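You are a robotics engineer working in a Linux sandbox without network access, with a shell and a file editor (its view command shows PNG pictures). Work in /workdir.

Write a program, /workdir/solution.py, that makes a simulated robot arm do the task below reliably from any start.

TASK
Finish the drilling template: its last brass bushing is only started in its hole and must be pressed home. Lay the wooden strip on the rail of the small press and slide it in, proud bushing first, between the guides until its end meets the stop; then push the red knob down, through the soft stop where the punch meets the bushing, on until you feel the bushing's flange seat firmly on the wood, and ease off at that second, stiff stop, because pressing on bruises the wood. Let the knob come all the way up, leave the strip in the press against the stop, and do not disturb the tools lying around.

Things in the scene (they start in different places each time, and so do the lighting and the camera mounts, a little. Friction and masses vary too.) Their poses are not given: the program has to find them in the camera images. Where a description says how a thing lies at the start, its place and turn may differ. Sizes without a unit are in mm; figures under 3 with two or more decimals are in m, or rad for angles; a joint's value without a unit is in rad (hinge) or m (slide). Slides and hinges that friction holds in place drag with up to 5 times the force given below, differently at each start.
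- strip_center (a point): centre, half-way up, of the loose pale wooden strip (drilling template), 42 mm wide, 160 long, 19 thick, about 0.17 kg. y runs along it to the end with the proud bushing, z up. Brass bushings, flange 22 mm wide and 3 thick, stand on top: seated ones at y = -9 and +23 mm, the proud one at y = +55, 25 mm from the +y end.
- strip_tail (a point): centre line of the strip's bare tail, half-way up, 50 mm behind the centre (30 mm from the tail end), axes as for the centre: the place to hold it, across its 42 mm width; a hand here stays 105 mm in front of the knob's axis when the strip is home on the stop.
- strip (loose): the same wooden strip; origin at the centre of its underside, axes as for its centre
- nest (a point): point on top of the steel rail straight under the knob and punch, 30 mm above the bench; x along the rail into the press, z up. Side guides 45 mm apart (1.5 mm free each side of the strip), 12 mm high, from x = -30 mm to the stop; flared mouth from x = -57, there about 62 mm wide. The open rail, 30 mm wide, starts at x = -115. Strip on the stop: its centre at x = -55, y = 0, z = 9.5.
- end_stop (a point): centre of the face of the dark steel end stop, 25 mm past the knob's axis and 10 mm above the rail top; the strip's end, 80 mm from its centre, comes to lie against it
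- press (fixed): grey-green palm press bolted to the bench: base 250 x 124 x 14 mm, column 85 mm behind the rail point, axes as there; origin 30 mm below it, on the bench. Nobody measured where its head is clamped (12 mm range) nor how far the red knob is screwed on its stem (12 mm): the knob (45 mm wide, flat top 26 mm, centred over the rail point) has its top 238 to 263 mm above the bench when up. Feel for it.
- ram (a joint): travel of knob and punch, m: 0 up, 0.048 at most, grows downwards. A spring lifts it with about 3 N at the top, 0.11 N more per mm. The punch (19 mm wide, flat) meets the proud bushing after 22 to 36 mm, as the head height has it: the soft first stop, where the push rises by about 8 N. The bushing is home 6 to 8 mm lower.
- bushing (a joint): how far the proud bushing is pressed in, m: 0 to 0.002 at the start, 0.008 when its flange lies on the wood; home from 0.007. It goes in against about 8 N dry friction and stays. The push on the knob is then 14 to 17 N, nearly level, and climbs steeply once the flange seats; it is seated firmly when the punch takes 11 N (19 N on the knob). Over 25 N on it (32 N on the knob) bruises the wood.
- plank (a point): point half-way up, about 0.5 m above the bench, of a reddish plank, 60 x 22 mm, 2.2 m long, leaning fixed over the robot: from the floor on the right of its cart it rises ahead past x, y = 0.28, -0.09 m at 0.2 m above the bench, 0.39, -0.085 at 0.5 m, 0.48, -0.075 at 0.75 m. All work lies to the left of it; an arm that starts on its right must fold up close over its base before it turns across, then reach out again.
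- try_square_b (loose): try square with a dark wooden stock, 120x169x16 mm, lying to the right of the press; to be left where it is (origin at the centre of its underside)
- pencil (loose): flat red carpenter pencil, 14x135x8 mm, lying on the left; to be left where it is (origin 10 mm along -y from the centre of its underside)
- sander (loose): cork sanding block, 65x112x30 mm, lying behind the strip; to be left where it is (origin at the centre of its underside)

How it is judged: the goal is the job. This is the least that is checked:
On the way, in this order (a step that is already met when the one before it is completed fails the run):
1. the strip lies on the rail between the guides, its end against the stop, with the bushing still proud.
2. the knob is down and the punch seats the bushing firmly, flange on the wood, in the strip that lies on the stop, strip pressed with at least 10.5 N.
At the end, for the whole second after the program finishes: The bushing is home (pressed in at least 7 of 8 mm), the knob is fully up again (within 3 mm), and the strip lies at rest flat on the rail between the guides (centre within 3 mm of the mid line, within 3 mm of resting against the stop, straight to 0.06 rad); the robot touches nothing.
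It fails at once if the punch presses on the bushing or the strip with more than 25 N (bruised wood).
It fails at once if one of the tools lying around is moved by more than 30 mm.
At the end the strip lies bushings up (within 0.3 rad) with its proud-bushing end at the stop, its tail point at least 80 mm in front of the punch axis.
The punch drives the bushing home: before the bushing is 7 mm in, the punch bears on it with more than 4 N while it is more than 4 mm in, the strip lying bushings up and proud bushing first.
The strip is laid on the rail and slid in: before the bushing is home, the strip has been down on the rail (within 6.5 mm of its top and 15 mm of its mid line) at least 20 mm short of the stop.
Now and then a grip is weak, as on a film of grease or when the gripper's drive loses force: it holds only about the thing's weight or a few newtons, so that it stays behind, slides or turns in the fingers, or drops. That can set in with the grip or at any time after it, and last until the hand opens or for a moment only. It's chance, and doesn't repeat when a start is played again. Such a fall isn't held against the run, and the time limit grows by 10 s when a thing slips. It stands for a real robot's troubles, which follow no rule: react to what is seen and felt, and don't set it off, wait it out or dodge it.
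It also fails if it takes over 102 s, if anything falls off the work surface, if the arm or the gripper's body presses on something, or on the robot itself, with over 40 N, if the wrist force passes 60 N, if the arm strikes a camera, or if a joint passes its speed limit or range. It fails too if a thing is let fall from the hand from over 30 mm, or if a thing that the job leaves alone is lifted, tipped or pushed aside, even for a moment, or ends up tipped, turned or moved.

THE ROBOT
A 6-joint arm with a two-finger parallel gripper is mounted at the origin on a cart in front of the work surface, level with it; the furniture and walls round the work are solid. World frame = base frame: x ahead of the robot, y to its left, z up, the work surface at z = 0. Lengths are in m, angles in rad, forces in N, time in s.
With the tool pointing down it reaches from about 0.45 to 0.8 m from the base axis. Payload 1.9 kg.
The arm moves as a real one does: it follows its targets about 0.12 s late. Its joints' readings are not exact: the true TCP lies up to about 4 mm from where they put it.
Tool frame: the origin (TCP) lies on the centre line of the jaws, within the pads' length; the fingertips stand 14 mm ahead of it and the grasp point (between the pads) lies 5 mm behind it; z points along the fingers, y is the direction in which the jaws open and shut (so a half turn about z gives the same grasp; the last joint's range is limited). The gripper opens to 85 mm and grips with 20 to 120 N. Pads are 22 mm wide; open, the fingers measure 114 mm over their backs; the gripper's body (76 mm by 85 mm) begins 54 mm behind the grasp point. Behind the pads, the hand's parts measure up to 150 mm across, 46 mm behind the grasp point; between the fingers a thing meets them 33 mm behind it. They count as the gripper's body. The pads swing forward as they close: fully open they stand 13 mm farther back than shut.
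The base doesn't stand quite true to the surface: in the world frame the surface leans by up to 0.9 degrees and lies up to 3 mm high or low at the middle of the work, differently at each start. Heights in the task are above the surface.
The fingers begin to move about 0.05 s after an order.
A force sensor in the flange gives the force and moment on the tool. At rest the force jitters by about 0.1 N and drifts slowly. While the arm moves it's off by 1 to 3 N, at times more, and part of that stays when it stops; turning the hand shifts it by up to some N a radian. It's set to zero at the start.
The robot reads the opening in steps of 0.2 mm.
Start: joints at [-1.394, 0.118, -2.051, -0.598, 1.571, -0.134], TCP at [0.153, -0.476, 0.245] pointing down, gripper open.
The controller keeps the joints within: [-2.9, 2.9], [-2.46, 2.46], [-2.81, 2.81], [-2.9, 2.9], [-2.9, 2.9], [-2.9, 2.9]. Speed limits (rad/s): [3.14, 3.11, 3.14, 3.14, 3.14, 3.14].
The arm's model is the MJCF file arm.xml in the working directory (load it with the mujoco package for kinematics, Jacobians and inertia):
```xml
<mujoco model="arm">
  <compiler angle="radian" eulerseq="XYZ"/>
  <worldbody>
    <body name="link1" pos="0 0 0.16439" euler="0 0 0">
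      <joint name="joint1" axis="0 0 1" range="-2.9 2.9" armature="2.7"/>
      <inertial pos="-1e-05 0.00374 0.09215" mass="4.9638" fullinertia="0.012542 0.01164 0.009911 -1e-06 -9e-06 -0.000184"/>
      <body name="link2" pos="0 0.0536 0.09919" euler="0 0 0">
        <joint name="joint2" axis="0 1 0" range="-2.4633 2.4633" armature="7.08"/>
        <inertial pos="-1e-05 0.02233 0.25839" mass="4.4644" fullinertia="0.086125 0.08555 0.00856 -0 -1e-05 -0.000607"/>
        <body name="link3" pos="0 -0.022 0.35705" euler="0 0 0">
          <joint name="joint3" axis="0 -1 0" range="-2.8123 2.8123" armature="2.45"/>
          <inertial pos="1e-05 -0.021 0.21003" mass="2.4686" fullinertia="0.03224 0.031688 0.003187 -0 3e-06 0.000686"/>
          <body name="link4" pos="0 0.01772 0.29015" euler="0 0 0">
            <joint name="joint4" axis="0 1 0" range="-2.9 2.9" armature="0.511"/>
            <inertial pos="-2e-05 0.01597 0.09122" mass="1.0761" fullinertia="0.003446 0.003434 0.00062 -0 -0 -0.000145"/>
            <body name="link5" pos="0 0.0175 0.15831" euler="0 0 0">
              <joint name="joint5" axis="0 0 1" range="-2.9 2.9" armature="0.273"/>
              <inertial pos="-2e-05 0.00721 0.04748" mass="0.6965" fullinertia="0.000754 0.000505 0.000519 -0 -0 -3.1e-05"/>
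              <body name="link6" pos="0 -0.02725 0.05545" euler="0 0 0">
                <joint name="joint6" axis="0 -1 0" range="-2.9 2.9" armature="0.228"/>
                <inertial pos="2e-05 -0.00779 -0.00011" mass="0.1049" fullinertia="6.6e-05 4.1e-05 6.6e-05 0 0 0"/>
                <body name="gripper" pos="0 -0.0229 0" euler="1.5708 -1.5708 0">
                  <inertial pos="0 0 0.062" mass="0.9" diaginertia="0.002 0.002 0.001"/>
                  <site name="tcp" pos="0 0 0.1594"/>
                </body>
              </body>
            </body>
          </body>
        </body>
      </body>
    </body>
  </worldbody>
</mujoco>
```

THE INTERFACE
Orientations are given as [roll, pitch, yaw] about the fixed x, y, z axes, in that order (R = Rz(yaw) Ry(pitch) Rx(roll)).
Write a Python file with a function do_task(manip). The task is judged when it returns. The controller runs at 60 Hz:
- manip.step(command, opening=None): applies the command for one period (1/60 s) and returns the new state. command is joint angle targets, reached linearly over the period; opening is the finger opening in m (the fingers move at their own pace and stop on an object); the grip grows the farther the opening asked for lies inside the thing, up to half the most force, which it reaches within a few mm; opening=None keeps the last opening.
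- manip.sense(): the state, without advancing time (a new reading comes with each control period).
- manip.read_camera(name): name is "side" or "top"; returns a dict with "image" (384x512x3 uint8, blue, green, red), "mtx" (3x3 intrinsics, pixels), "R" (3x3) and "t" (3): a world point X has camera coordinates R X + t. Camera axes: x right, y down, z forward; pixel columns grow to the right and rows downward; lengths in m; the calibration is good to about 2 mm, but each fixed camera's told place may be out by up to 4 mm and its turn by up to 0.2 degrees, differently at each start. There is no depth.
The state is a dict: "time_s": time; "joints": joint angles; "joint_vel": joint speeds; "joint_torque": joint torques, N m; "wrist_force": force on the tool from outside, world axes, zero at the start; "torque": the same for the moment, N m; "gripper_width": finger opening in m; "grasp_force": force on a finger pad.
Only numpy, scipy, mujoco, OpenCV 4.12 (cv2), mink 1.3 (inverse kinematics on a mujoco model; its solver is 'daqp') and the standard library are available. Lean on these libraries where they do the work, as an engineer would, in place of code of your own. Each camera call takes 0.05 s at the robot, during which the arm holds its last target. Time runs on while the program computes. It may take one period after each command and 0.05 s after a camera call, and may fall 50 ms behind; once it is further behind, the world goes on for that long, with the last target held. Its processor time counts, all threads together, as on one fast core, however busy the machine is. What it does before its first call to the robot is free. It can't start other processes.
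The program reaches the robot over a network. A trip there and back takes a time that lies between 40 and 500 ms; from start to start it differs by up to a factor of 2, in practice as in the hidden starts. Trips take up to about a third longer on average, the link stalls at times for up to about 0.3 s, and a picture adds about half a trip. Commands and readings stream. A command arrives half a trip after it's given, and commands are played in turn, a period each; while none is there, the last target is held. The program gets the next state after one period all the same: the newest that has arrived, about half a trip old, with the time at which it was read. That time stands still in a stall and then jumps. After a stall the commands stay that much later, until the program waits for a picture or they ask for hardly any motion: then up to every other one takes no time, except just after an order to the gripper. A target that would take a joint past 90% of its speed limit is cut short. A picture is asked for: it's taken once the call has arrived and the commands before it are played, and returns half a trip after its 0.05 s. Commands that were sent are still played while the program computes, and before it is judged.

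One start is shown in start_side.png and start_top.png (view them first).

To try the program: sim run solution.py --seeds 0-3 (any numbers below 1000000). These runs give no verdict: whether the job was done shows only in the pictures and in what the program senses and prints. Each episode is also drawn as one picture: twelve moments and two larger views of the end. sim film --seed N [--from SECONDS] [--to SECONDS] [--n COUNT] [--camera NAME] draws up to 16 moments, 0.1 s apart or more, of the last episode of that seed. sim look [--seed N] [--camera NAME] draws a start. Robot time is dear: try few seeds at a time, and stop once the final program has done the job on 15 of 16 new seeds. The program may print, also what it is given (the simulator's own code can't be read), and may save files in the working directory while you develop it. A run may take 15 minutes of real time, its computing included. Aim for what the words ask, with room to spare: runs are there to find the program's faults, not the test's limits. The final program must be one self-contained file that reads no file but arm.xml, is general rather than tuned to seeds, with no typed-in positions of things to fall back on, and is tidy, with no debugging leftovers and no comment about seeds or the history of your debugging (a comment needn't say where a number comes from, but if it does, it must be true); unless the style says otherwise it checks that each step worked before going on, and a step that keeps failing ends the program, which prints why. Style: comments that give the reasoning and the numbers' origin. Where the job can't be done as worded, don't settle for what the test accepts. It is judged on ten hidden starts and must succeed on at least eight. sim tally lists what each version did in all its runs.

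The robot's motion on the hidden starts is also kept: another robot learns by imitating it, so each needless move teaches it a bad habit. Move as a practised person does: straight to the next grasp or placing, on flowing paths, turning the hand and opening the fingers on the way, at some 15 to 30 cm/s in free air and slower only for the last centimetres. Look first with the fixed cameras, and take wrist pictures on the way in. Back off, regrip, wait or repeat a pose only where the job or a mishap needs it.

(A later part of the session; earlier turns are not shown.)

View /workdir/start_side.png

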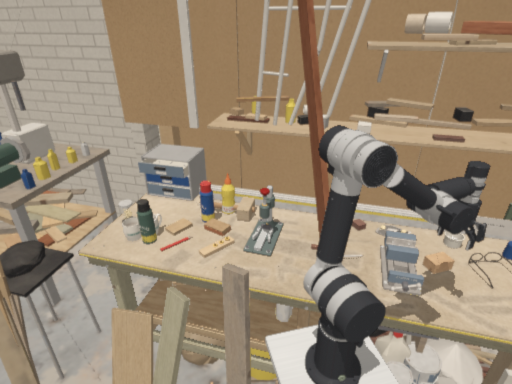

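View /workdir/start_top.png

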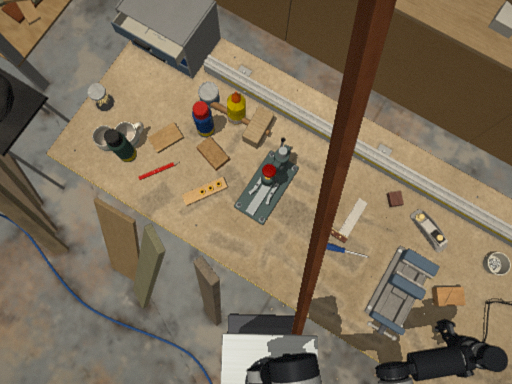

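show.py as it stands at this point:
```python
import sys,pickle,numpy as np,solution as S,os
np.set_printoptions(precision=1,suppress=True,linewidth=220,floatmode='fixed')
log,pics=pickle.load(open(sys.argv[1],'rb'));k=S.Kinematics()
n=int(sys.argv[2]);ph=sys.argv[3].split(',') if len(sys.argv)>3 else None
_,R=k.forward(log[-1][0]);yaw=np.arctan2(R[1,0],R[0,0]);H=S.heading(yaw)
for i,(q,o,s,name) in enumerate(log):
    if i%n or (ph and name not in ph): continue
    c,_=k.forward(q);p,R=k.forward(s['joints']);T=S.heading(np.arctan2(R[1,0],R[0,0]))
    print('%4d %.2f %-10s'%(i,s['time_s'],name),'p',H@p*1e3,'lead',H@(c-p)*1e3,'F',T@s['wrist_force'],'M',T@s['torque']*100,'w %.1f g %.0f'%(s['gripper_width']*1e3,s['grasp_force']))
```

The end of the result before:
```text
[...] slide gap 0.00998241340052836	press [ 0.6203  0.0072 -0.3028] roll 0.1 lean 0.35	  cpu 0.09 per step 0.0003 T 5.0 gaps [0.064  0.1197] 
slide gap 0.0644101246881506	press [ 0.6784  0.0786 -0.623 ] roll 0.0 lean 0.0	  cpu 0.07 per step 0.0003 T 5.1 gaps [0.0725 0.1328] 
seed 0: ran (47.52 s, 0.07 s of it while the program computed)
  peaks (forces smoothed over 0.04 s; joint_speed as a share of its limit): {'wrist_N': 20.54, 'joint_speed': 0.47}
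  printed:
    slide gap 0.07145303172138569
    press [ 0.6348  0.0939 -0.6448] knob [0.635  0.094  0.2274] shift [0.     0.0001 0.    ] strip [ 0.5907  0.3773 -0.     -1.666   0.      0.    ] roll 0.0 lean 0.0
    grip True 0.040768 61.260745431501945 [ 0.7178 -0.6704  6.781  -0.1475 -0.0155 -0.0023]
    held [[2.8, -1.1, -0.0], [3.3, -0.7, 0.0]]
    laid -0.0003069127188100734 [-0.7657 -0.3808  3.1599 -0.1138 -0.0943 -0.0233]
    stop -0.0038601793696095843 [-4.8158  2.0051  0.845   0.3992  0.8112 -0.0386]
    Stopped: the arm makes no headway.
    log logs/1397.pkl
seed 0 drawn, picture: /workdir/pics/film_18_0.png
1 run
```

```bash
cd /workdir; python3 show.py logs/1397.pkl 4 grip,carry,line_up,lay_down,slide_in,release | tail -n +68;  python3 show.py logs/1397.pkl 12 press_knob | head -90
```

View /workdir/pics/film_18_0.png

```text
 268 4.85 grip       p [240.5 636.9 120.9] lead [  4.8  19.5 -33.2] F [ 1.1  2.1 -0.2] M [ 8.5 -0.1 -0.5] w 61.9 g 0
 272 4.92 grip       p [243.3 646.1 108.2] lead [  2.0  10.4 -30.9] F [-0.0  2.3  0.3] M [10.0  2.6 -0.5] w 61.9 g 0
 276 4.98 grip       p [244.7 650.6  99.1] lead [  0.6   5.9 -33.5] F [0.2 2.7 0.3] M [10.8  0.8 -0.4] w 61.9 g 0
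 280 5.05 grip       p [245.5 653.2  89.5] lead [ -0.2   3.4 -34.6] F [0.6 1.8 0.3] M [ 8.8  0.9 -0.2] w 61.9 g 0
 284 5.12 grip       p [245.8 654.3  79.6] lead [ -0.5   2.3 -33.8] F [0.6 1.0 0.1] M [ 6.4 -1.4 -0.2] w 61.9 g 0
 288 5.19 grip       p [246.1 654.9  67.9] lead [ -0.8   1.7 -29.7] F [1.5 1.5 0.3] M [ 6.4 -1.5 -0.2] w 61.9 g 0
 292 5.26 grip       p [246.1 655.0  57.5] lead [ -0.8   1.6 -25.6] F [1.0 2.0 0.4] M [ 7.4 -1.9  0.0] w 61.9 g 0
 296 5.33 grip       p [246.1 654.9  48.0] lead [ -0.8   1.7 -21.2] F [ 0.4  1.7 -0.6] M [ 6.3 -0.3 -0.0] w 61.9 g 0
 300 5.39 grip       p [245.8 654.8  39.4] lead [ -0.5   1.8 -16.7] F [ 0.2  1.4 -0.4] M [ 6.8 -1.3  0.4] w 61.9 g 0
 304 5.45 grip       p [245.6 655.0  33.2] lead [ -0.3   1.5 -13.4] F [0.7 1.5 0.2] M [ 6.4 -1.5 -0.3] w 61.9 g 0
 308 5.52 grip       p [245.4 655.5  27.7] lead [-0.1  1.1 -9.1] F [1.1 1.3 0.5] M [ 6.9 -1.9 -0.7] w 61.9 g 0
 312 5.59 grip       p [245.3 655.9  23.1] lead [-0.0  0.7 -4.6] F [0.3 1.0 0.2] M [ 6.2 -1.1 -0.1] w 61.9 g 0
 316 5.65 grip       p [245.3 656.1  20.5] lead [ 0.1  0.5 -2.0] F [0.4 1.3 0.2] M [ 5.6 -0.7  0.5] w 61.9 g 0
 320 5.72 grip       p [245.2 656.2  19.0] lead [ 0.1  0.4 -0.5] F [0.8 1.9 0.2] M [ 7.3 -1.2 -0.3] w 61.9 g 0
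 324 5.79 grip       p [245.2 656.4  18.8] lead [ 0.1  0.2 -0.3] F [0.9 1.9 0.4] M [ 6.9 -1.7  0.5] w 53.7 g 0
 328 5.86 grip       p [245.7 657.2  19.8] lead [-0.4 -0.7 -1.3] F [2.4 2.4 9.0] M [ 21.8 -31.4  -1.2] w 43.9 g 5
 332 5.92 carry      p [245.9 657.9  20.4] lead [-0.6 -1.3 -1.9] F [1.5 1.0 2.5] M [-25.1 -24.6   2.8] w 40.8 g 61
 336 5.98 carry      p [245.9 657.9  20.4] lead [-0.6 -1.3 -1.4] F [1.7 0.3 4.5] M [-31.4 -21.9   2.5] w 40.8 g 62
 340 6.06 carry      p [245.9 657.9  20.4] lead [-0.6 -1.3  1.0] F [1.7 0.5 4.6] M [-31.4 -22.7   2.6] w 40.8 g 62
 344 6.12 carry      p [245.9 657.9  20.4] lead [-0.6 -1.5  6.4] F [1.7 0.5 4.5] M [-29.8 -24.1   2.8] w 40.8 g 62
 348 6.19 carry      p [245.9 657.9  20.4] lead [-0.5 -2.0 14.7] F [1.3 1.1 4.2] M [-18.6 -14.4   3.4] w 40.8 g 62
 352 6.25 carry      p [245.6 657.3  20.8] lead [-0.1 -2.7 24.1] F [ 0.6  1.6 -2.4] M [8.3 7.8 0.9] w 40.8 g 61
 356 6.32 carry      p [245.1 656.2  24.2] lead [ 0.7 -3.9 30.4] F [ 0.8  1.3 -3.2] M [ 5.9 11.5 -0.2] w 40.8 g 61
 360 6.38 carry      p [244.8 655.6  32.2] lead [ 1.5 -7.0 30.6] F [ 0.7  1.7 -3.1] M [ 6.0 12.1 -0.0] w 40.8 g 61
 364 6.46 carry      p [244.5 655.0  44.4] lead [  2.4 -11.1  23.5] F [ 0.5  1.7 -2.6] M [ 7.5 11.1  0.0] w 40.8 g 61
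 368 6.53 carry      p [243.8 653.7  55.0] lead [  3.8 -15.7  15.1] F [ 1.0  1.4 -2.0] M [ 7.5 10.7 -0.7] w 40.8 g 61
 372 6.59 carry      p [243.3 650.9  63.6] lead [  5.3 -20.6   6.9] F [ 0.0  1.4 -1.9] M [ 5.1 14.0 -0.1] w 40.8 g 61
 376 6.65 carry      p [243.4 647.0  68.4] lead [  6.4 -26.0   2.1] F [-0.2  2.3 -1.1] M [ 8.9 14.4  0.1] w 40.8 g 61
 380 6.72 carry      p [243.7 639.3  70.2] lead [  7.4 -28.1   0.3] F [-0.2  2.0 -1.3] M [ 5.0 13.6  0.1] w 40.8 g 61
 384 6.78 carry      p [244.4 632.5  70.5] lead [  8.0 -31.2   0.0] F [-0.1  1.1 -1.8] M [ 5.5 14.1 -0.1] w 40.8 g 61
 388 6.86 carry      p [245.7 622.2  70.2] lead [  8.0 -31.0   0.3] F [-0.0  1.4 -1.2] M [ 4.9 14.3  1.0] w 40.8 g 61
 392 6.92 carry      p [246.9 612.3  69.9] lead [  8.1 -31.3   0.6] F [-0.7  0.3 -1.3] M [ 3.9 11.1 -0.1] w 40.8 g 61
 396 6.98 carry      p [248.1 603.6  69.9] lead [  8.2 -32.8   0.6] F [-0.3  0.8 -1.6] M [ 3.4 12.7  0.8] w 40.8 g 61
 400 7.05 carry      p [249.5 593.6  69.9] lead [  8.1 -33.1   0.6] F [ 0.2  0.5 -1.3] M [ 3.0 12.3 -0.6] w 40.8 g 61
 404 7.12 carry      p [251.1 582.2  70.0] lead [  7.9 -32.0   0.5] F [-0.8  0.0 -1.0] M [ 2.0 12.8  1.0] w 40.8 g 61
 408 7.19 carry      p [252.5 572.0  70.0] lead [  7.8 -32.2   0.5] F [-0.8  0.3 -1.2] M [ 1.2 13.6  0.4] w 40.8 g 61
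 412 7.25 carry      p [253.7 563.0  70.0] lead [  7.9 -33.6   0.5] F [-0.9 -0.2 -2.7] M [ 0.7 12.5  0.6] w 40.8 g 61
 416 7.33 carry      p [255.2 551.3  70.0] lead [  7.7 -32.5   0.5] F [-0.7  0.4 -1.8] M [-0.0 12.9  0.9] w 40.8 g 61
 420 7.39 carry      p [256.7 541.0  70.0] lead [  7.6 -32.6   0.5] F [-1.3 -0.4 -0.7] M [-0.3 13.2  0.9] w 40.8 g 61
 424 7.46 carry      p [258.1 530.6  70.0] lead [  7.6 -32.7   0.5] F [-1.8 -0.3 -1.7] M [-0.7 14.3  0.8] w 40.8 g 61
 428 7.53 carry      p [259.5 520.1  70.0] lead [  7.5 -32.7   0.5] F [-1.4 -0.3 -2.0] M [-0.3 14.1  1.3] w 40.8 g 61
 432 7.58 carry      p [260.7 511.0  70.0] lead [  7.6 -33.8   0.5] F [-0.8 -0.2 -2.4] M [-0.7 14.6  1.2] w 40.8 g 61
 436 7.65 carry      p [262.1 500.5  70.0] lead [  7.3 -32.0   0.5] F [-1.5 -1.7 -1.9] M [-2.5 14.9  1.0] w 40.8 g 61
 440 7.72 carry      p [263.5 490.0  70.0] lead [  6.7 -27.8   0.5] F [-1.9 -0.9 -2.1] M [-3.2 15.7  0.9] w 40.8 g 61
 444 7.78 carry      p [264.8 480.0  69.9] lead [  5.8 -21.3   0.6] F [-1.9 -0.9 -2.2] M [-5.1 16.2  1.7] w 40.8 g 61
 448 7.86 carry      p [266.0 470.5  69.9] lead [  4.8 -13.4   0.6] F [-1.5 -1.6 -1.2] M [-7.8 15.0  1.4] w 40.8 g 61
 452 7.92 carry      p [266.7 465.0  69.9] lead [ 4.2 -8.4  0.6] F [-2.8 -1.2 -1.5] M [-8.6 17.3  1.9] w 40.8 g 61
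 456 7.98 line_up    p [267.3 461.0  69.9] lead [ 3.6 -4.5  0.6] F [-2.2 -2.4 -1.9] M [-8.0 16.4  1.7] w 40.8 g 61
 460 8.06 line_up    p [268.0 458.8  70.1] lead [ 3.0 -2.3  0.4] F [-2.2 -1.4 -2.1] M [-5.4 17.8  1.4] w 40.8 g 61
 464 8.12 line_up    p [268.6 458.2  70.2] lead [ 2.3 -1.6  0.3] F [-2.5 -1.5 -1.7] M [-4.2 17.7  1.5] w 40.8 g 61
 468 8.18 line_up    p [269.2 457.8  70.4] lead [ 1.7 -1.2  0.1] F [-2.3 -1.5 -1.8] M [-3.5 18.7  2.0] w 40.8 g 61
 472 8.43 lay_down   p [270.5 456.9  70.4] lead [ 0.4 -0.3  0.0] F [-2.4 -1.7 -1.8] M [-5.2 18.7  2.1] w 40.8 g 61
 476 8.49 lay_down   p [270.7 456.7  70.4] lead [ 0.1 -0.2 -0.7] F [-2.3 -1.6 -1.8] M [-4.8 18.4  2.0] w 40.8 g 61
 480 8.56 lay_down   p [270.8 456.6  70.4] lead [-0.6 -0.4 -3.7] F [-2.4 -1.5 -1.6] M [-4.8 18.4  2.1] w 40.8 g 61
 484 8.62 lay_down   p [270.9 456.7  70.6] lead [-1.7 -0.8 -8.6] F [-2.2 -1.9 -2.0] M [-5.6 18.3  1.6] w 40.8 g 61
 488 8.69 lay_down   p [271.2 457.1  71.1] lead [ -2.8  -1.5 -13.4] F [-2.5 -1.9 -1.3] M [-5.3 19.0  1.9] w 40.8 g 61
 492 8.76 lay_down   p [271.4 457.3  69.7] lead [ -3.4  -1.9 -14.0] F [-1.9 -1.1 -0.7] M [-3.8 16.1  2.2] w 40.8 g 61
 496 8.82 lay_down   p [270.8 456.6  65.2] lead [-2.9 -1.2 -9.7] F [-2.2 -1.6 -1.8] M [-4.2 17.6  1.3] w 40.8 g 61
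 500 8.89 lay_down   p [269.8 455.3  59.6] lead [-1.9  0.1 -3.6] F [-2.2 -2.3 -2.0] M [-6.1 19.5  1.7] w 40.8 g 61
 504 8.97 lay_down   p [269.0 454.2  55.7] lead [-1.1  1.2  0.3] F [-2.2 -2.7 -1.8] M [-7.4 19.1  1.7] w 40.8 g 61
 508 9.03 lay_down   p [268.9 454.2  55.1] lead [-1.0  1.2  0.3] F [-2.0 -2.2 -1.3] M [-6.5 16.9  1.4] w 40.8 g 61
 512 9.10 lay_down   p [269.0 454.2  55.2] lead [-1.1  1.2 -0.4] F [-2.2 -2.0 -1.3] M [-5.4 16.6  1.6] w 40.8 g 61
 516 9.16 lay_down   p [269.0 454.3  55.3] lead [-1.1  1.1 -1.1] F [-2.1 -2.0 -1.4] M [-6.7 17.8  2.1] w 40.8 g 61
 520 9.23 lay_down   p [269.2 454.7  55.7] lead [-1.3  0.7 -1.6] F [-2.2 -2.2 -1.3] M [-5.5 16.3  2.1] w 40.8 g 61
 524 9.29 lay_down   p [269.1 455.0  55.5] lead [-1.1  0.4 -1.4] F [-1.8 -2.0 -1.5] M [-6.2 16.6  1.5] w 40.8 g 61
 528 9.36 lay_down   p [268.7 455.1  54.9] lead [-0.8  0.3 -1.0] F [-2.1 -1.8 -1.6] M [-5.2 17.2  1.3] w 40.8 g 61
 532 9.43 lay_down   p [268.3 455.1  54.4] lead [-0.4  0.3 -0.9] F [-1.9 -2.1 -1.5] M [-6.3 18.3  1.4] w 40.8 g 61
 536 9.45 lay_down   p [268.3 455.1  54.3] lead [-0.3  0.3 -1.2] F [-2.0 -2.0 -1.6] M [-6.6 17.4  1.7] w 40.8 g 61
 540 9.56 lay_down   p [268.0 455.3  54.0] lead [-0.1  0.1 -1.1] F [-1.9 -1.8 -1.5] M [-5.4 16.3  1.3] w 40.8 g 61
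 544 9.62 lay_down   p [267.9 455.3  53.7] lead [-0.0  0.1 -1.1] F [-1.8 -1.9 -1.3] M [-6.5 16.2  0.5] w 40.8 g 61
 548 9.69 lay_down   p [267.9 455.3  53.4] lead [ 0.0  0.1 -1.1] F [-1.9 -2.0 -1.5] M [-7.1 16.7  0.6] w 40.8 g 61
 552 9.77 lay_down   p [267.8 455.3  53.1] lead [ 0.1  0.1 -1.0] F [-2.2 -2.3 -1.4] M [-7.2 15.9  1.6] w 40.8 g 61
 556 9.82 lay_down   p [267.8 455.3  52.8] lead [ 0.1  0.1 -1.1] F [-1.7 -2.2 -1.6] M [-6.4 16.5  1.0] w 40.8 g 61
 560 9.89 lay_down   p [267.8 455.3  52.5] lead [ 0.1  0.1 -1.1] F [-2.0 -2.5 -1.4] M [-6.6 16.0  1.0] w 40.8 g 61
 564 9.97 lay_down   p [267.8 455.3  52.2] lead [ 0.1  0.1 -1.0] F [-2.1 -2.5 -1.6] M [-7.1 17.5  1.7] w 40.8 g 61
 568 10.03 lay_down   p [267.8 455.3  51.8] lead [ 0.1  0.1 -1.0] F [-2.0 -2.0 -1.6] M [-6.6 17.2  1.3] w 40.8 g 61
 572 10.09 lay_down   p [267.8 455.3  51.6] lead [ 0.1  0.1 -1.0] F [-2.0 -2.2 -1.2] M [-6.3 16.6  1.4] w 40.8 g 61
 576 10.16 lay_down   p [267.8 455.3  51.3] lead [ 0.1  0.1 -1.1] F [-2.1 -1.9 -1.3] M [-5.9 17.5  0.8] w 40.8 g 61
 580 10.23 lay_down   p [267.8 455.3  50.9] lead [ 0.1  0.1 -1.0] F [-2.1 -2.1 -1.3] M [-5.8 17.4  1.0] w 40.8 g 61
 584 10.29 lay_down   p [267.8 455.3  50.6] lead [ 0.1  0.1 -1.1] F [-1.8 -2.3 -1.3] M [-5.8 16.6  1.5] w 40.8 g 61
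 588 10.36 lay_down   p [267.8 455.3  50.3] lead [ 0.1  0.2 -1.1] F [-1.8 -2.2 -1.2] M [-5.5 17.2  2.0] w 40.8 g 61
 592 10.43 lay_down   p [267.8 455.3  50.0] lead [ 0.1  0.2 -1.0] F [-1.8 -1.9 -1.2] M [-5.2 16.7  1.9] w 40.8 g 61
 596 10.50 lay_down   p [267.8 455.3  49.7] lead [ 0.1  0.2 -1.0] F [-2.1 -1.9 -1.0] M [-5.4 16.5  1.4] w 40.8 g 61
 600 10.56 lay_down   p [267.8 455.3  49.4] lead [ 0.1  0.2 -1.1] F [-2.3 -2.0 -0.8] M [-6.1 14.6  0.7] w 40.8 g 61
 604 10.62 lay_down   p [267.8 455.3  49.1] lead [ 0.1  0.1 -1.1] F [-2.2 -2.1 -0.5] M [-5.4 10.9  1.4] w 40.8 g 61
 608 10.70 lay_down   p [267.8 455.3  48.8] lead [ 0.1  0.1 -1.1] F [-2.0 -1.9 -0.1] M [-5.3  7.2  1.4] w 40.8 g 61
 612 10.76 lay_down   p [267.8 455.3  48.6] lead [ 0.1  0.1 -1.1] F [-2.3 -2.3  0.2] M [-4.5  4.4  0.8] w 40.8 g 61
 616 10.83 lay_down   p [267.8 455.3  48.3] lead [ 0.1  0.1 -1.1] F [-2.6 -2.4  1.5] M [-7.0  3.7  0.3] w 40.8 g 61
 620 10.90 slide_in   p [267.9 455.4  48.1] lead [ 0.0  0.0 -1.1] F [-2.6 -2.2  2.7] M [-8.4  1.1 -0.6] w 40.8 g 61
 624 10.97 slide_in   p [267.9 455.4  47.9] lead [ 0.2 -0.0 -0.9] F [-2.9 -2.3  3.5] M [-8.1 -0.3 -0.5] w 40.8 g 61
 628 11.03 slide_in   p [267.9 455.5  47.7] lead [ 1.7 -0.0 -0.3] F [-3.1 -2.4  4.4] M [-8.5 -2.3 -0.2] w 40.8 g 61
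 632 11.09 slide_in   p [267.9 455.5  47.5] lead [ 4.8 -0.0  0.3] F [-3.3 -2.3  5.4] M [-7.6 -3.6 -0.2] w 40.8 g 61
 636 11.16 slide_in   p [268.0 455.5  47.4] lead [ 8.1 -0.1  0.7] F [-3.6 -3.0  5.5] M [-14.6  -7.1  -2.4] w 40.8 g 62
 640 11.23 slide_in   p [268.7 456.4  48.0] lead [10.7 -1.0  0.3] F [-3.1 -2.5  1.8] M [-14.1   4.2  -1.3] w 40.8 g 61
 644 11.29 slide_in   p [270.0 457.0  48.3] lead [12.7 -1.6  0.1] F [-3.4 -2.5  0.2] M [-5.0 13.4  1.4] w 40.8 g 61
 648 11.36 slide_in   p [272.8 457.0  48.3] lead [13.2 -1.6  0.3] F [-3.5 -2.2  0.6] M [-3.6 11.8  3.0] w 40.8 g 61
 652 11.43 slide_in   p [276.5 456.8  48.4] lead [12.9 -1.3  0.3] F [-2.5 -2.2 -1.1] M [-3.6  6.7  2.0] w 40.8 g 61
 656 11.50 slide_in   p [280.8 456.4  48.4] lead [11.9 -0.9  0.3] F [-2.9 -2.0 -1.3] M [-4.0  6.6  2.2] w 40.8 g 61
 660 11.57 slide_in   p [284.6 456.0  48.5] lead [11.5 -0.6  0.3] F [-3.0 -1.8 -0.6] M [-4.3  7.1  2.3] w 40.8 g 61
 664 11.63 slide_in   p [288.3 455.8  48.6] lead [11.1 -0.4  0.3] F [-2.9 -1.9 -0.0] M [3.3 9.5 7.7] w 40.8 g 61
 668 11.69 slide_in   p [291.4 455.7  48.7] lead [11.3 -0.3  0.2] F [-2.8 -1.5 -0.4] M [11.8 11.9 13.0] w 40.8 g 61
 672 11.76 slide_in   p [294.9 455.7  48.8] lead [11.2 -0.2  0.2] F [-2.8 -0.9 -0.7] M [18.9 15.0 17.8] w 40.8 g 60
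 676 11.83 slide_in   p [298.7 455.6  48.9] lead [10.7 -0.2  0.1] F [-3.0 -0.7 -1.3] M [23.2 17.0 20.5] w 40.8 g 60
 680 11.90 slide_in   p [302.0 455.6  49.0] lead [10.7 -0.2  0.1] F [-2.5 -0.2 -1.3] M [27.9 17.8 23.3] w 40.8 g 60
 684 11.97 slide_in   p [305.4 455.6  49.0] lead [10.7 -0.1  0.1] F [-2.9  0.0 -1.5] M [30.2 18.9 25.0] w 40.8 g 60
 688 12.03 slide_in   p [308.7 455.6  49.1] lead [10.7 -0.1  0.1] F [-2.8 -0.4 -1.7] M [31.0 19.9 26.5] w 40.8 g 60
 692 12.09 slide_in   p [311.6 455.5  49.1] lead [11.1 -0.1  0.1] F [-2.8  0.5 -1.3] M [34.0 21.3 27.6] w 40.8 g 60
 696 12.17 slide_in   p [315.4 455.5  49.1] lead [10.6 -0.1  0.1] F [-3.0  0.1 -1.8] M [35.6 22.4 28.4] w 40.8 g 60
 700 12.22 slide_in   p [318.3 455.5  49.1] lead [11.1 -0.1  0.1] F [-3.3  0.3 -1.2] M [37.0 22.4 29.9] w 40.8 g 60
 704 12.30 slide_in   p [322.1 455.5  49.1] lead [10.6 -0.1  0.0] F [-3.5  0.3 -1.7] M [37.6 23.7 30.8] w 40.8 g 60
 708 12.37 slide_in   p [325.4 455.5  49.2] lead [10.6 -0.1  0.0] F [-3.2  0.6 -1.5] M [38.8 23.7 31.1] w 40.8 g 60
 712 12.43 slide_in   p [328.3 455.5  49.2] lead [10.0 -0.1  0.0] F [-3.4  0.6 -1.8] M [38.6 23.5 30.5] w 40.8 g 60
 716 12.50 slide_in   p [332.1 455.5  49.2] lead [ 6.8 -0.1  0.0] F [-3.0  0.9 -1.4] M [40.8 22.7 31.0] w 40.8 g 60
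 720 12.57 slide_in   p [335.3 455.5  49.2] lead [ 3.7 -0.1  0.0] F [-3.2  1.0 -1.6] M [40.3 21.8 31.4] w 40.8 g 60
 724 12.63 slide_in   p [337.6 455.5  49.2] lead [ 1.2 -0.1 -0.0] F [-3.1  0.6 -1.2] M [42.3 22.1 32.9] w 40.8 g 60
 728 12.69 slide_in   p [338.6 455.5  49.2] lead [ 0.3 -0.1 -0.0] F [-2.9  0.7 -1.6] M [46.5 23.8 36.1] w 40.8 g 60
 732 12.77 slide_in   p [338.9 455.4  49.2] lead [ 0.5 -0.0  0.0] F [-2.7  0.8 -1.5] M [47.8 18.9 36.9] w 40.8 g 60
 736 12.83 slide_in   p [338.9 455.4  49.2] lead [0.8 0.0 0.0] F [-2.5  1.0 -1.4] M [48.7 14.9 38.0] w 40.8 g 60
 740 12.90 slide_in   p [338.9 455.4  49.1] lead [ 0.9 -0.0  0.0] F [-3.2  0.6 -1.3] M [38.7 23.6 29.9] w 40.8 g 60
 744 12.97 slide_in   p [339.0 455.5  49.1] lead [ 0.8 -0.0  0.0] F [-5.3 -0.1 -1.2] M [31.6 67.4 29.6] w 40.8 g 60
 748 13.03 slide_in   p [339.0 455.4  49.0] lead [0.9 0.0 0.2] F [-5.7 -0.2 -1.2] M [30.9 70.8 29.9] w 40.8 g 60
 752 13.10 slide_in   p [339.0 455.4  48.9] lead [0.9 0.0 0.3] F [-7.0 -0.0 -1.1] M [28.0 89.9 29.9] w 40.8 g 60
 756 13.16 slide_in   p [339.1 455.4  48.8] lead [1.0 0.0 0.4] F [-7.9 -0.5 -0.7] M [ 24.4 106.3  27.9] w 40.8 g 60
 760 13.22 slide_in   p [339.1 455.4  48.7] lead [1.0 0.0 0.5] F [-8.3 -0.7 -0.5] M [ 23.6 111.4  27.8] w 40.8 g 60
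 764 13.29 release    p [339.1 455.4  48.7] lead [1.0 0.0 0.5] F [-8.6 -0.5 -0.5] M [ 22.0 113.5  26.7] w 40.8 g 60
 768 13.36 release    p [339.1 455.4  48.7] lead [1.0 0.0 0.5] F [-8.7 -0.5 -0.6] M [ 21.2 116.8  26.5] w 40.8 g 60
 772 13.43 release    p [339.5 455.3  48.8] lead [0.6 0.1 0.4] F [-3.3 -1.7  0.2] M [-5.0 11.9  1.7] w 46.6 g 0
 780 13.56 press_knob p [340.5 455.1  49.1] lead [-0.5  0.3  1.1] F [-2.7 -2.0  0.1] M [-5.0  8.1  1.9] w 61.7 g 0
 792 13.77 press_knob p [340.2 454.6  48.8] lead [-0.1  0.9 19.8] F [-2.5 -1.8 -0.4] M [-5.8  7.7  1.2] w 61.9 g 0
 804 13.97 press_knob p [339.7 454.0  67.2] lead [ 0.4  1.4 41.2] F [-2.8 -2.4 -0.3] M [-6.7  7.8  1.6] w 61.9 g 0
 816 14.17 press_knob p [340.3 454.7 107.5] lead [-0.2  0.8 48.2] F [-2.5 -1.6  0.0] M [-6.3  6.9  1.7] w 46.3 g 0
 828 14.37 press_knob p [340.3 454.7 154.9] lead [-0.2  0.7 55.4] F [-2.4 -2.1 -0.8] M [-6.5  6.8  1.7] w 16.3 g 0
 840 14.57 press_knob p [340.6 455.0 209.7] lead [ 6.7  0.5 48.4] F [-1.7 -2.3 -0.1] M [-7.1  7.2  1.3] w 0.0 g 0
 852 14.77 press_knob p [348.3 456.0 258.0] lead [25.0 -0.2 22.8] F [-2.9 -1.5  1.1] M [-6.3 10.9  2.2] w 0.0 g 0
 864 14.96 press_knob p [372.9 456.2 283.1] lead [41.4  0.1  0.3] F [-3.5 -2.3  1.0] M [-7.3 13.7  2.9] w 0.0 g 0
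 876 15.16 press_knob p [412.5 456.5 286.6] lead [ 31.1   0.2 -11.9] F [-3.0 -2.0 -0.1] M [-8.1  6.6  1.1] w 0.0 g 0
 888 15.36 press_knob p [441.5 455.9 276.5] lead [  9.5   0.8 -14.2] F [-1.5 -2.2 -0.2] M [-6.9  4.9  2.0] w 0.0 g 0
 900 15.56 press_knob p [451.0 457.1 264.9] lead [ 0.1 -0.4 -3.5] F [-4.2 -4.1  3.3] M [-36.9  54.9   3.2] w -0.0 g 2
 912 15.77 press_knob p [451.2 457.3 263.6] lead [-0.2 -0.6 -2.2] F [-3.0 -2.6  4.0] M [-18.8  28.3   2.2] w -0.0 g 2
 924 15.96 press_knob p [451.2 457.3 262.6] lead [-0.1 -0.5 -3.1] F [-1.7 -1.1  3.9] M [ 9.4 -2.8  1.5] w -0.0 g 2
 936 16.17 press_knob p [451.1 457.2 260.1] lead [-0.1 -0.4 -2.6] F [-0.8  0.6  4.3] M [ 47.3 -18.3   0.8] w 0.0 g 2
 948 16.37 press_knob p [451.1 457.1 257.8] lead [-0.1 -0.3 -2.8] F [-0.5  1.6  4.9] M [ 70.0 -24.0   0.5] w 0.0 g 2
 960 16.56 press_knob p [451.0 457.0 255.4] lead [ 0.0 -0.2 -2.6] F [-0.0  1.5  4.6] M [ 64.2 -33.8  -0.3] w 0.0 g 2
 972 16.77 press_knob p [451.1 456.9 253.7] lead [-0.0 -0.2 -3.0] F [-1.2  2.3  5.1] M [ 82.4 -11.6  -0.0] w 0.0 g 2
 984 16.96 press_knob p [451.0 456.9 251.4] lead [ 0.0 -0.1 -2.9] F [-0.5  2.5  5.2] M [ 86.7 -22.3   0.2] w 0.0 g 2
 996 17.16 press_knob p [451.0 456.9 249.3] lead [ 0.0 -0.1 -3.0] F [-1.1  2.7  5.9] M [ 86.4 -15.3   0.7] w 0.0 g 3
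1008 17.37 press_knob p [451.0 456.9 247.1] lead [ 0.0 -0.1 -2.9] F [-1.1  2.6  5.7] M [ 87.6 -11.1  -0.1] w 0.0 g 3
1020 17.57 press_knob p [451.0 457.0 245.0] lead [-0.0 -0.2 -2.9] F [-1.6  2.8  5.3] M [88.7 -5.8  0.3] w 0.0 g 3
1032 17.77 press_knob p [451.1 457.0 243.0] lead [-0.0 -0.2 -2.9] F [-2.0  2.6  6.0] M [90.9  0.0  0.9] w 0.0 g 3
1044 17.96 press_knob p [451.1 457.0 241.1] lead [-0.0 -0.2 -3.0] F [-2.0  3.0  6.5] M [92.2  4.9  0.3] w 0.0 g 3
1056 18.17 press_knob p [451.1 457.0 239.0] lead [-0.0 -0.2 -3.0] F [-2.2  3.3  6.7] M [94.2  9.8  1.1] w 0.0 g 3
1068 18.36 press_knob p [451.1 457.0 237.1] lead [-0.0 -0.2 -3.1] F [-2.3  3.0  7.2] M [94.1 13.9  0.8] w 0.0 g 3
1080 18.56 press_knob p [451.1 457.0 235.1] lead [-0.0 -0.2 -3.1] F [-2.8  2.9  7.5] M [96.2 19.1  0.2] w 0.0 g 3
1092 18.76 press_knob p [451.4 457.3 234.5] lead [-0.3 -0.5 -2.2] F [-9.9 -2.2 17.8] M [ -9.5 162.5   1.3] w 0.0 g 9
1104 18.96 press_knob p [451.4 457.3 233.7] lead [-0.3 -0.5 -0.6] F [-10.2  -2.8  18.1] M [-18.9 176.0   1.9] w 0.0 g 9
1116 19.17 press_knob p [451.4 457.3 233.7] lead [-0.3 -0.5 -0.7] F [-10.1  -2.5  17.9] M [-18.7 175.7   1.7] w 0.0 g 9
1128 19.36 press_knob p [451.4 457.3 233.7] lead [-0.3 -0.5 -0.7] F [-10.4  -2.9  17.6] M [-19.5 175.8   1.0] w 0.0 g 9
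1140 19.56 press_knob p [451.4 457.3 233.7] lead [-0.3 -0.5 -0.7] F [-10.1  -2.7  18.1] M [-19.5 175.1   1.5] w 0.0 g 9
1152 19.77 press_knob p [451.4 457.3 233.7] lead [-0.3 -0.5 -0.7] F [-10.1  -2.6  17.9] M [-18.7 175.7   0.8] w 0.0 g 9
1164 19.96 press_knob p [451.4 457.3 233.7] lead [-0.3 -0.5 -0.7] F [-10.2  -2.7  18.1] M [-18.5 175.7   1.2] w 0.0 g 9
1176 20.16 press_knob p [451.4 457.3 233.7] lead [-0.3 -0.5 -0.7] F [-10.1  -2.5  17.8] M [-19.0 175.8   1.3] w 0.0 g 9
1188 20.36 press_knob p [451.4 457.3 233.7] lead [-0.3 -0.5 -0.7] F [-10.4  -2.5  18.0] M [-19.2 176.2   1.9] w 0.0 g 9
1200 20.56 press_knob p [451.4 457.3 233.7] lead [-0.3 -0.5 -0.7] F [-10.1  -2.7  18.0] M [-19.3 176.7   1.7] w 0.0 g 9
1212 20.76 press_knob p [451.4 457.3 233.7] lead [-0.3 -0.5 -0.7] F [-9.9 -2.6 17.9] M [-19.3 175.2   2.0] w 0.0 g 9
1224 20.96 press_knob p [451.4 457.3 233.7] lead [-0.3 -0.5 -0.7] F [-10.1  -2.6  18.0] M [-19.1 175.7   1.2] w 0.0 g 9
1236 21.16 press_knob p [451.4 457.3 233.7] lead [-0.3 -0.5 -0.7] F [-10.1  -2.8  17.8] M [-18.4 176.0   0.9] w 0.0 g 9
1248 21.37 press_knob p [451.4 457.3 233.7] lead [-0.3 -0.5 -0.7] F [-10.2  -2.6  17.8] M [-19.0 176.2   1.6] w 0.0 g 9
1260 21.56 press_knob p [451.4 457.3 233.7] lead [-0.3 -0.5 -0.7] F [-10.2  -2.7  18.0] M [-19.1 175.7   1.4] w 0.0 g 9
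1272 21.77 press_knob p [451.4 457.3 233.7] lead [-0.3 -0.5 -0.7] F [-10.1  -2.4  18.0] M [-19.6 176.1   1.4] w 0.0 g 9
1284 21.96 press_knob p [451.4 457.3 233.7] lead [-0.3 -0.5 -0.7] F [-10.1  -2.4  17.9] M [-19.4 175.2   1.4] w 0.0 g 9
1296 22.17 press_knob p [451.4 457.3 233.7] lead [-0.3 -0.5 -0.7] F [-10.2  -2.8  18.0] M [-18.5 175.8   1.1] w 0.0 g 9
1308 22.37 press_knob p [451.4 457.3 233.7] lead [-0.3 -0.5 -0.7] F [-10.3  -2.4  18.1] M [-18.6 175.7   1.3] w 0.0 g 9
1320 22.57 press_knob p [451.4 457.3 233.7] lead [-0.3 -0.5 -0.7] F [-10.0  -2.7  18.0] M [-19.0 175.8   1.2] w 0.0 g 9
1332 22.76 press_knob p [451.4 457.3 233.7] lead [-0.3 -0.5 -0.7] F [-10.5  -2.8  18.0] M [-18.5 175.6   1.7] w 0.0 g 9
1344 22.97 press_knob p [451.4 457.3 233.7] lead [-0.3 -0.5 -0.7] F [-10.1  -2.9  17.8] M [-18.9 176.4   1.4] w 0.0 g 9
1356 23.17 press_knob p [451.4 457.3 233.7] lead [-0.3 -0.5 -0.7] F [-10.1  -2.6  17.9] M [-18.8 176.2   1.5] w 0.0 g 9
1368 23.37 press_knob p [451.4 457.3 233.7] lead [-0.3 -0.5 -0.7] F [-10.1  -2.6  18.2] M [-19.1 176.4   1.6] w 0.0 g 9
1380 23.56 press_knob p [451.4 457.3 233.7] lead [-0.3 -0.5 -0.7] F [-10.1  -2.7  18.0] M [-19.0 175.6   1.7] w 0.0 g 9
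1392 23.77 press_knob p [451.4 457.3 233.7] lead [-0.3 -0.5 -0.7] F [-10.2  -2.7  17.9] M [-19.4 175.4   1.9] w 0.0 g 9
1404 23.97 press_knob p [451.4 457.3 233.7] lead [-0.3 -0.5 -0.7] F [-10.3  -2.6  18.0] M [-18.9 176.5   0.9] w 0.0 g 9
1416 24.06 press_knob p [451.4 457.3 233.7] lead [-0.3 -0.5 -0.7] F [-10.2  -2.7  17.9] M [-19.2 176.1   1.8] w 0.0 g 9
1428 24.37 press_knob p [451.4 457.3 233.7] lead [-0.3 -0.5 -0.7] F [-10.4  -2.5  17.9] M [-18.7 176.2   2.1] w 0.0 g 9
1440 24.57 press_knob p [451.4 457.3 233.7] lead [-0.3 -0.5 -0.7] F [-10.2  -2.6  17.8] M [-18.4 176.5   1.1] w 0.0 g 9
1452 24.76 press_knob p [451.4 457.3 233.7] lead [-0.3 -0.5 -0.7] F [-10.4  -2.7  17.9] M [-19.6 175.8   1.7] w 0.0 g 9
1464 24.96 press_knob p [451.4 457.3 233.7] lead [-0.3 -0.5 -0.7] F [-10.4  -2.8  17.8] M [-18.9 175.7   2.2] w 0.0 g 9
1476 25.17 press_knob p [451.4 457.3 233.7] lead [-0.3 -0.5 -0.7] F [-10.2  -2.6  17.7] M [-20.0 176.7   1.6] w 0.0 g 9
1488 25.37 press_knob p [451.4 457.3 233.7] lead [-0.3 -0.5 -0.7] F [-10.3  -2.7  17.9] M [-19.0 176.1   1.8] w 0.0 g 9
1500 25.57 press_knob p [451.4 457.3 233.7] lead [-0.3 -0.5 -0.7] F [-10.0  -2.7  17.6] M [-19.1 175.8   1.7] w 0.0 g 9
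1512 25.77 press_knob p [451.4 457.3 233.7] lead [-0.3 -0.5 -0.7] F [-10.0  -2.7  17.9] M [-18.9 175.9   1.4] w 0.0 g 9
1524 25.96 press_knob p [451.4 457.3 233.7] lead [-0.3 -0.5 -0.7] F [-10.3  -2.9  17.9] M [-19.1 176.3   0.6] w 0.0 g 9
1536 26.16 press_knob p [451.4 457.3 233.7] lead [-0.3 -0.5 -0.7] F [-10.2  -2.8  17.7] M [-18.7 175.6   1.4] w 0.0 g 9
1548 26.36 press_knob p [451.4 457.3 233.7] lead [-0.3 -0.5 -0.7] F [-10.1  -2.7  18.0] M [-19.5 176.2   1.7] w 0.0 g 9
1560 26.57 press_knob p [451.4 457.3 233.7] lead [-0.4 -0.5 -0.7] F [-10.2  -2.8  18.0] M [-19.0 176.1   2.1] w 0.0 g 9
1572 26.77 press_knob p [451.4 457.3 233.7] lead [-0.3 -0.5 -0.7] F [-10.0  -2.7  17.8] M [-19.2 176.7   1.6] w 0.0 g 9
1584 26.92 press_knob p [451.4 457.3 233.7] lead [-0.3 -0.5 -0.7] F [-10.1  -2.7  17.9] M [-19.1 176.9   1.6] w 0.0 g 9
1596 27.17 press_knob p [451.4 457.3 233.7] lead [-0.3 -0.5 -0.7] F [-10.2  -2.8  17.8] M [-18.8 176.0   1.1] w 0.0 g 9
1608 27.37 press_knob p [451.4 457.3 233.7] lead [-0.3 -0.5 -0.7] F [-10.0  -2.7  17.8] M [-19.0 175.4   1.8] w 0.0 g 9
1620 27.57 press_knob p [451.4 457.3 233.7] lead [-0.3 -0.5 -0.7] F [-10.1  -2.8  18.1] M [-19.2 176.2   1.4] w 0.0 g 9
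1632 27.76 press_knob p [451.4 457.3 233.7] lead [-0.3 -0.5 -0.7] F [-10.3  -2.5  17.8] M [-19.4 176.6   1.7] w 0.0 g 9
1644 27.96 press_knob p [451.4 457.3 233.7] lead [-0.3 -0.5 -0.7] F [-10.2  -2.8  17.7] M [-18.7 176.4   1.3] w 0.0 g 9
1656 28.17 press_knob p [451.4 457.3 233.7] lead [-0.3 -0.5 -0.7] F [-10.1  -2.6  18.1] M [-19.6 176.2   2.1] w 0.0 g 9
1668 28.36 press_knob p [451.4 457.3 233.7] lead [-0.3 -0.5 -0.7] F [-10.1  -2.5  18.0] M [-18.7 176.4   1.6] w 0.0 g 9
1680 28.42 press_knob p [451.4 457.3 233.7] lead [-0.3 -0.5 -0.7] F [-10.5  -2.7  18.1] M [-18.9 176.1   1.4] w 0.0 g 9
1692 28.76 press_knob p [451.4 457.3 233.7] lead [-0.3 -0.5 -0.7] F [-10.2  -2.7  18.0] M [-19.2 175.7   1.7] w 0.0 g 9
1704 28.96 press_knob p [451.4 457.3 233.7] lead [-0.3 -0.5 -0.7] F [-10.2  -2.6  17.8] M [-19.3 176.2   1.1] w 0.0 g 9
1716 29.16 press_knob p [451.4 457.3 233.7] lead [-0.3 -0.5 -0.7] F [-9.9 -2.7 18.0] M [-18.9 176.2   2.0] w 0.0 g 9
1728 29.36 press_knob p [451.4 457.3 233.7] lead [-0.4 -0.5 -0.7] F [-10.1  -2.7  17.9] M [-18.7 176.0   1.6] w 0.0 g 9
1740 29.56 press_knob p [451.4 457.3 233.7] lead [-0.3 -0.5 -0.7] F [-10.3  -2.7  17.8] M [-19.6 176.0   1.7] w 0.0 g 9
1752 29.76 press_knob p [451.4 457.3 233.7] lead [-0.3 -0.5 -0.7] F [-10.2  -2.5  18.0] M [-19.2 175.5   2.3] w 0.0 g 9
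1764 29.96 press_knob p [451.4 457.3 233.7] lead [-0.3 -0.5 -0.7] F [-10.1  -2.6  17.9] M [-18.2 175.9   2.1] w 0.0 g 9
1776 30.15 press_knob p [451.4 457.3 233.7] lead [-0.3 -0.5 -0.7] F [-10.1  -2.9  18.0] M [-18.8 175.5   1.0] w 0.0 g 9
1788 30.37 press_knob p [451.4 457.3 233.7] lead [-0.3 -0.5 -0.7] F [-10.3  -2.7  18.2] M [-18.7 176.2   1.3] w 0.0 g 9
1800 30.56 press_knob p [451.4 457.3 233.7] lead [-0.3 -0.5 -0.7] F [-10.3  -2.9  17.9] M [-18.8 175.4   1.4] w 0.0 g 9
1812 30.76 press_knob p [451.4 457.3 233.7] lead [-0.3 -0.5 -0.7] F [-10.2  -2.7  18.0] M [-19.6 176.0   1.1] w 0.0 g 9
1824 30.96 press_knob p [451.4 457.3 233.7] lead [-0.3 -0.5 -0.7] F [-10.1  -2.8  18.1] M [-19.3 176.1   1.7] w 0.0 g 9
1836 31.17 press_knob p [451.4 457.3 233.7] lead [-0.3 -0.5 -0.7] F [-10.1  -2.7  18.0] M [-19.6 176.2   2.0] w 0.0 g 9
1848 31.36 press_knob p [451.4 457.3 233.7] lead [-0.3 -0.5 -0.7] F [-10.1  -2.6  18.1] M [-19.6 174.9   1.9] w 0.0 g 9
Exception ignored on flushing sys.stdout:
BrokenPipeError: [Errno 32] Broken pipe
```

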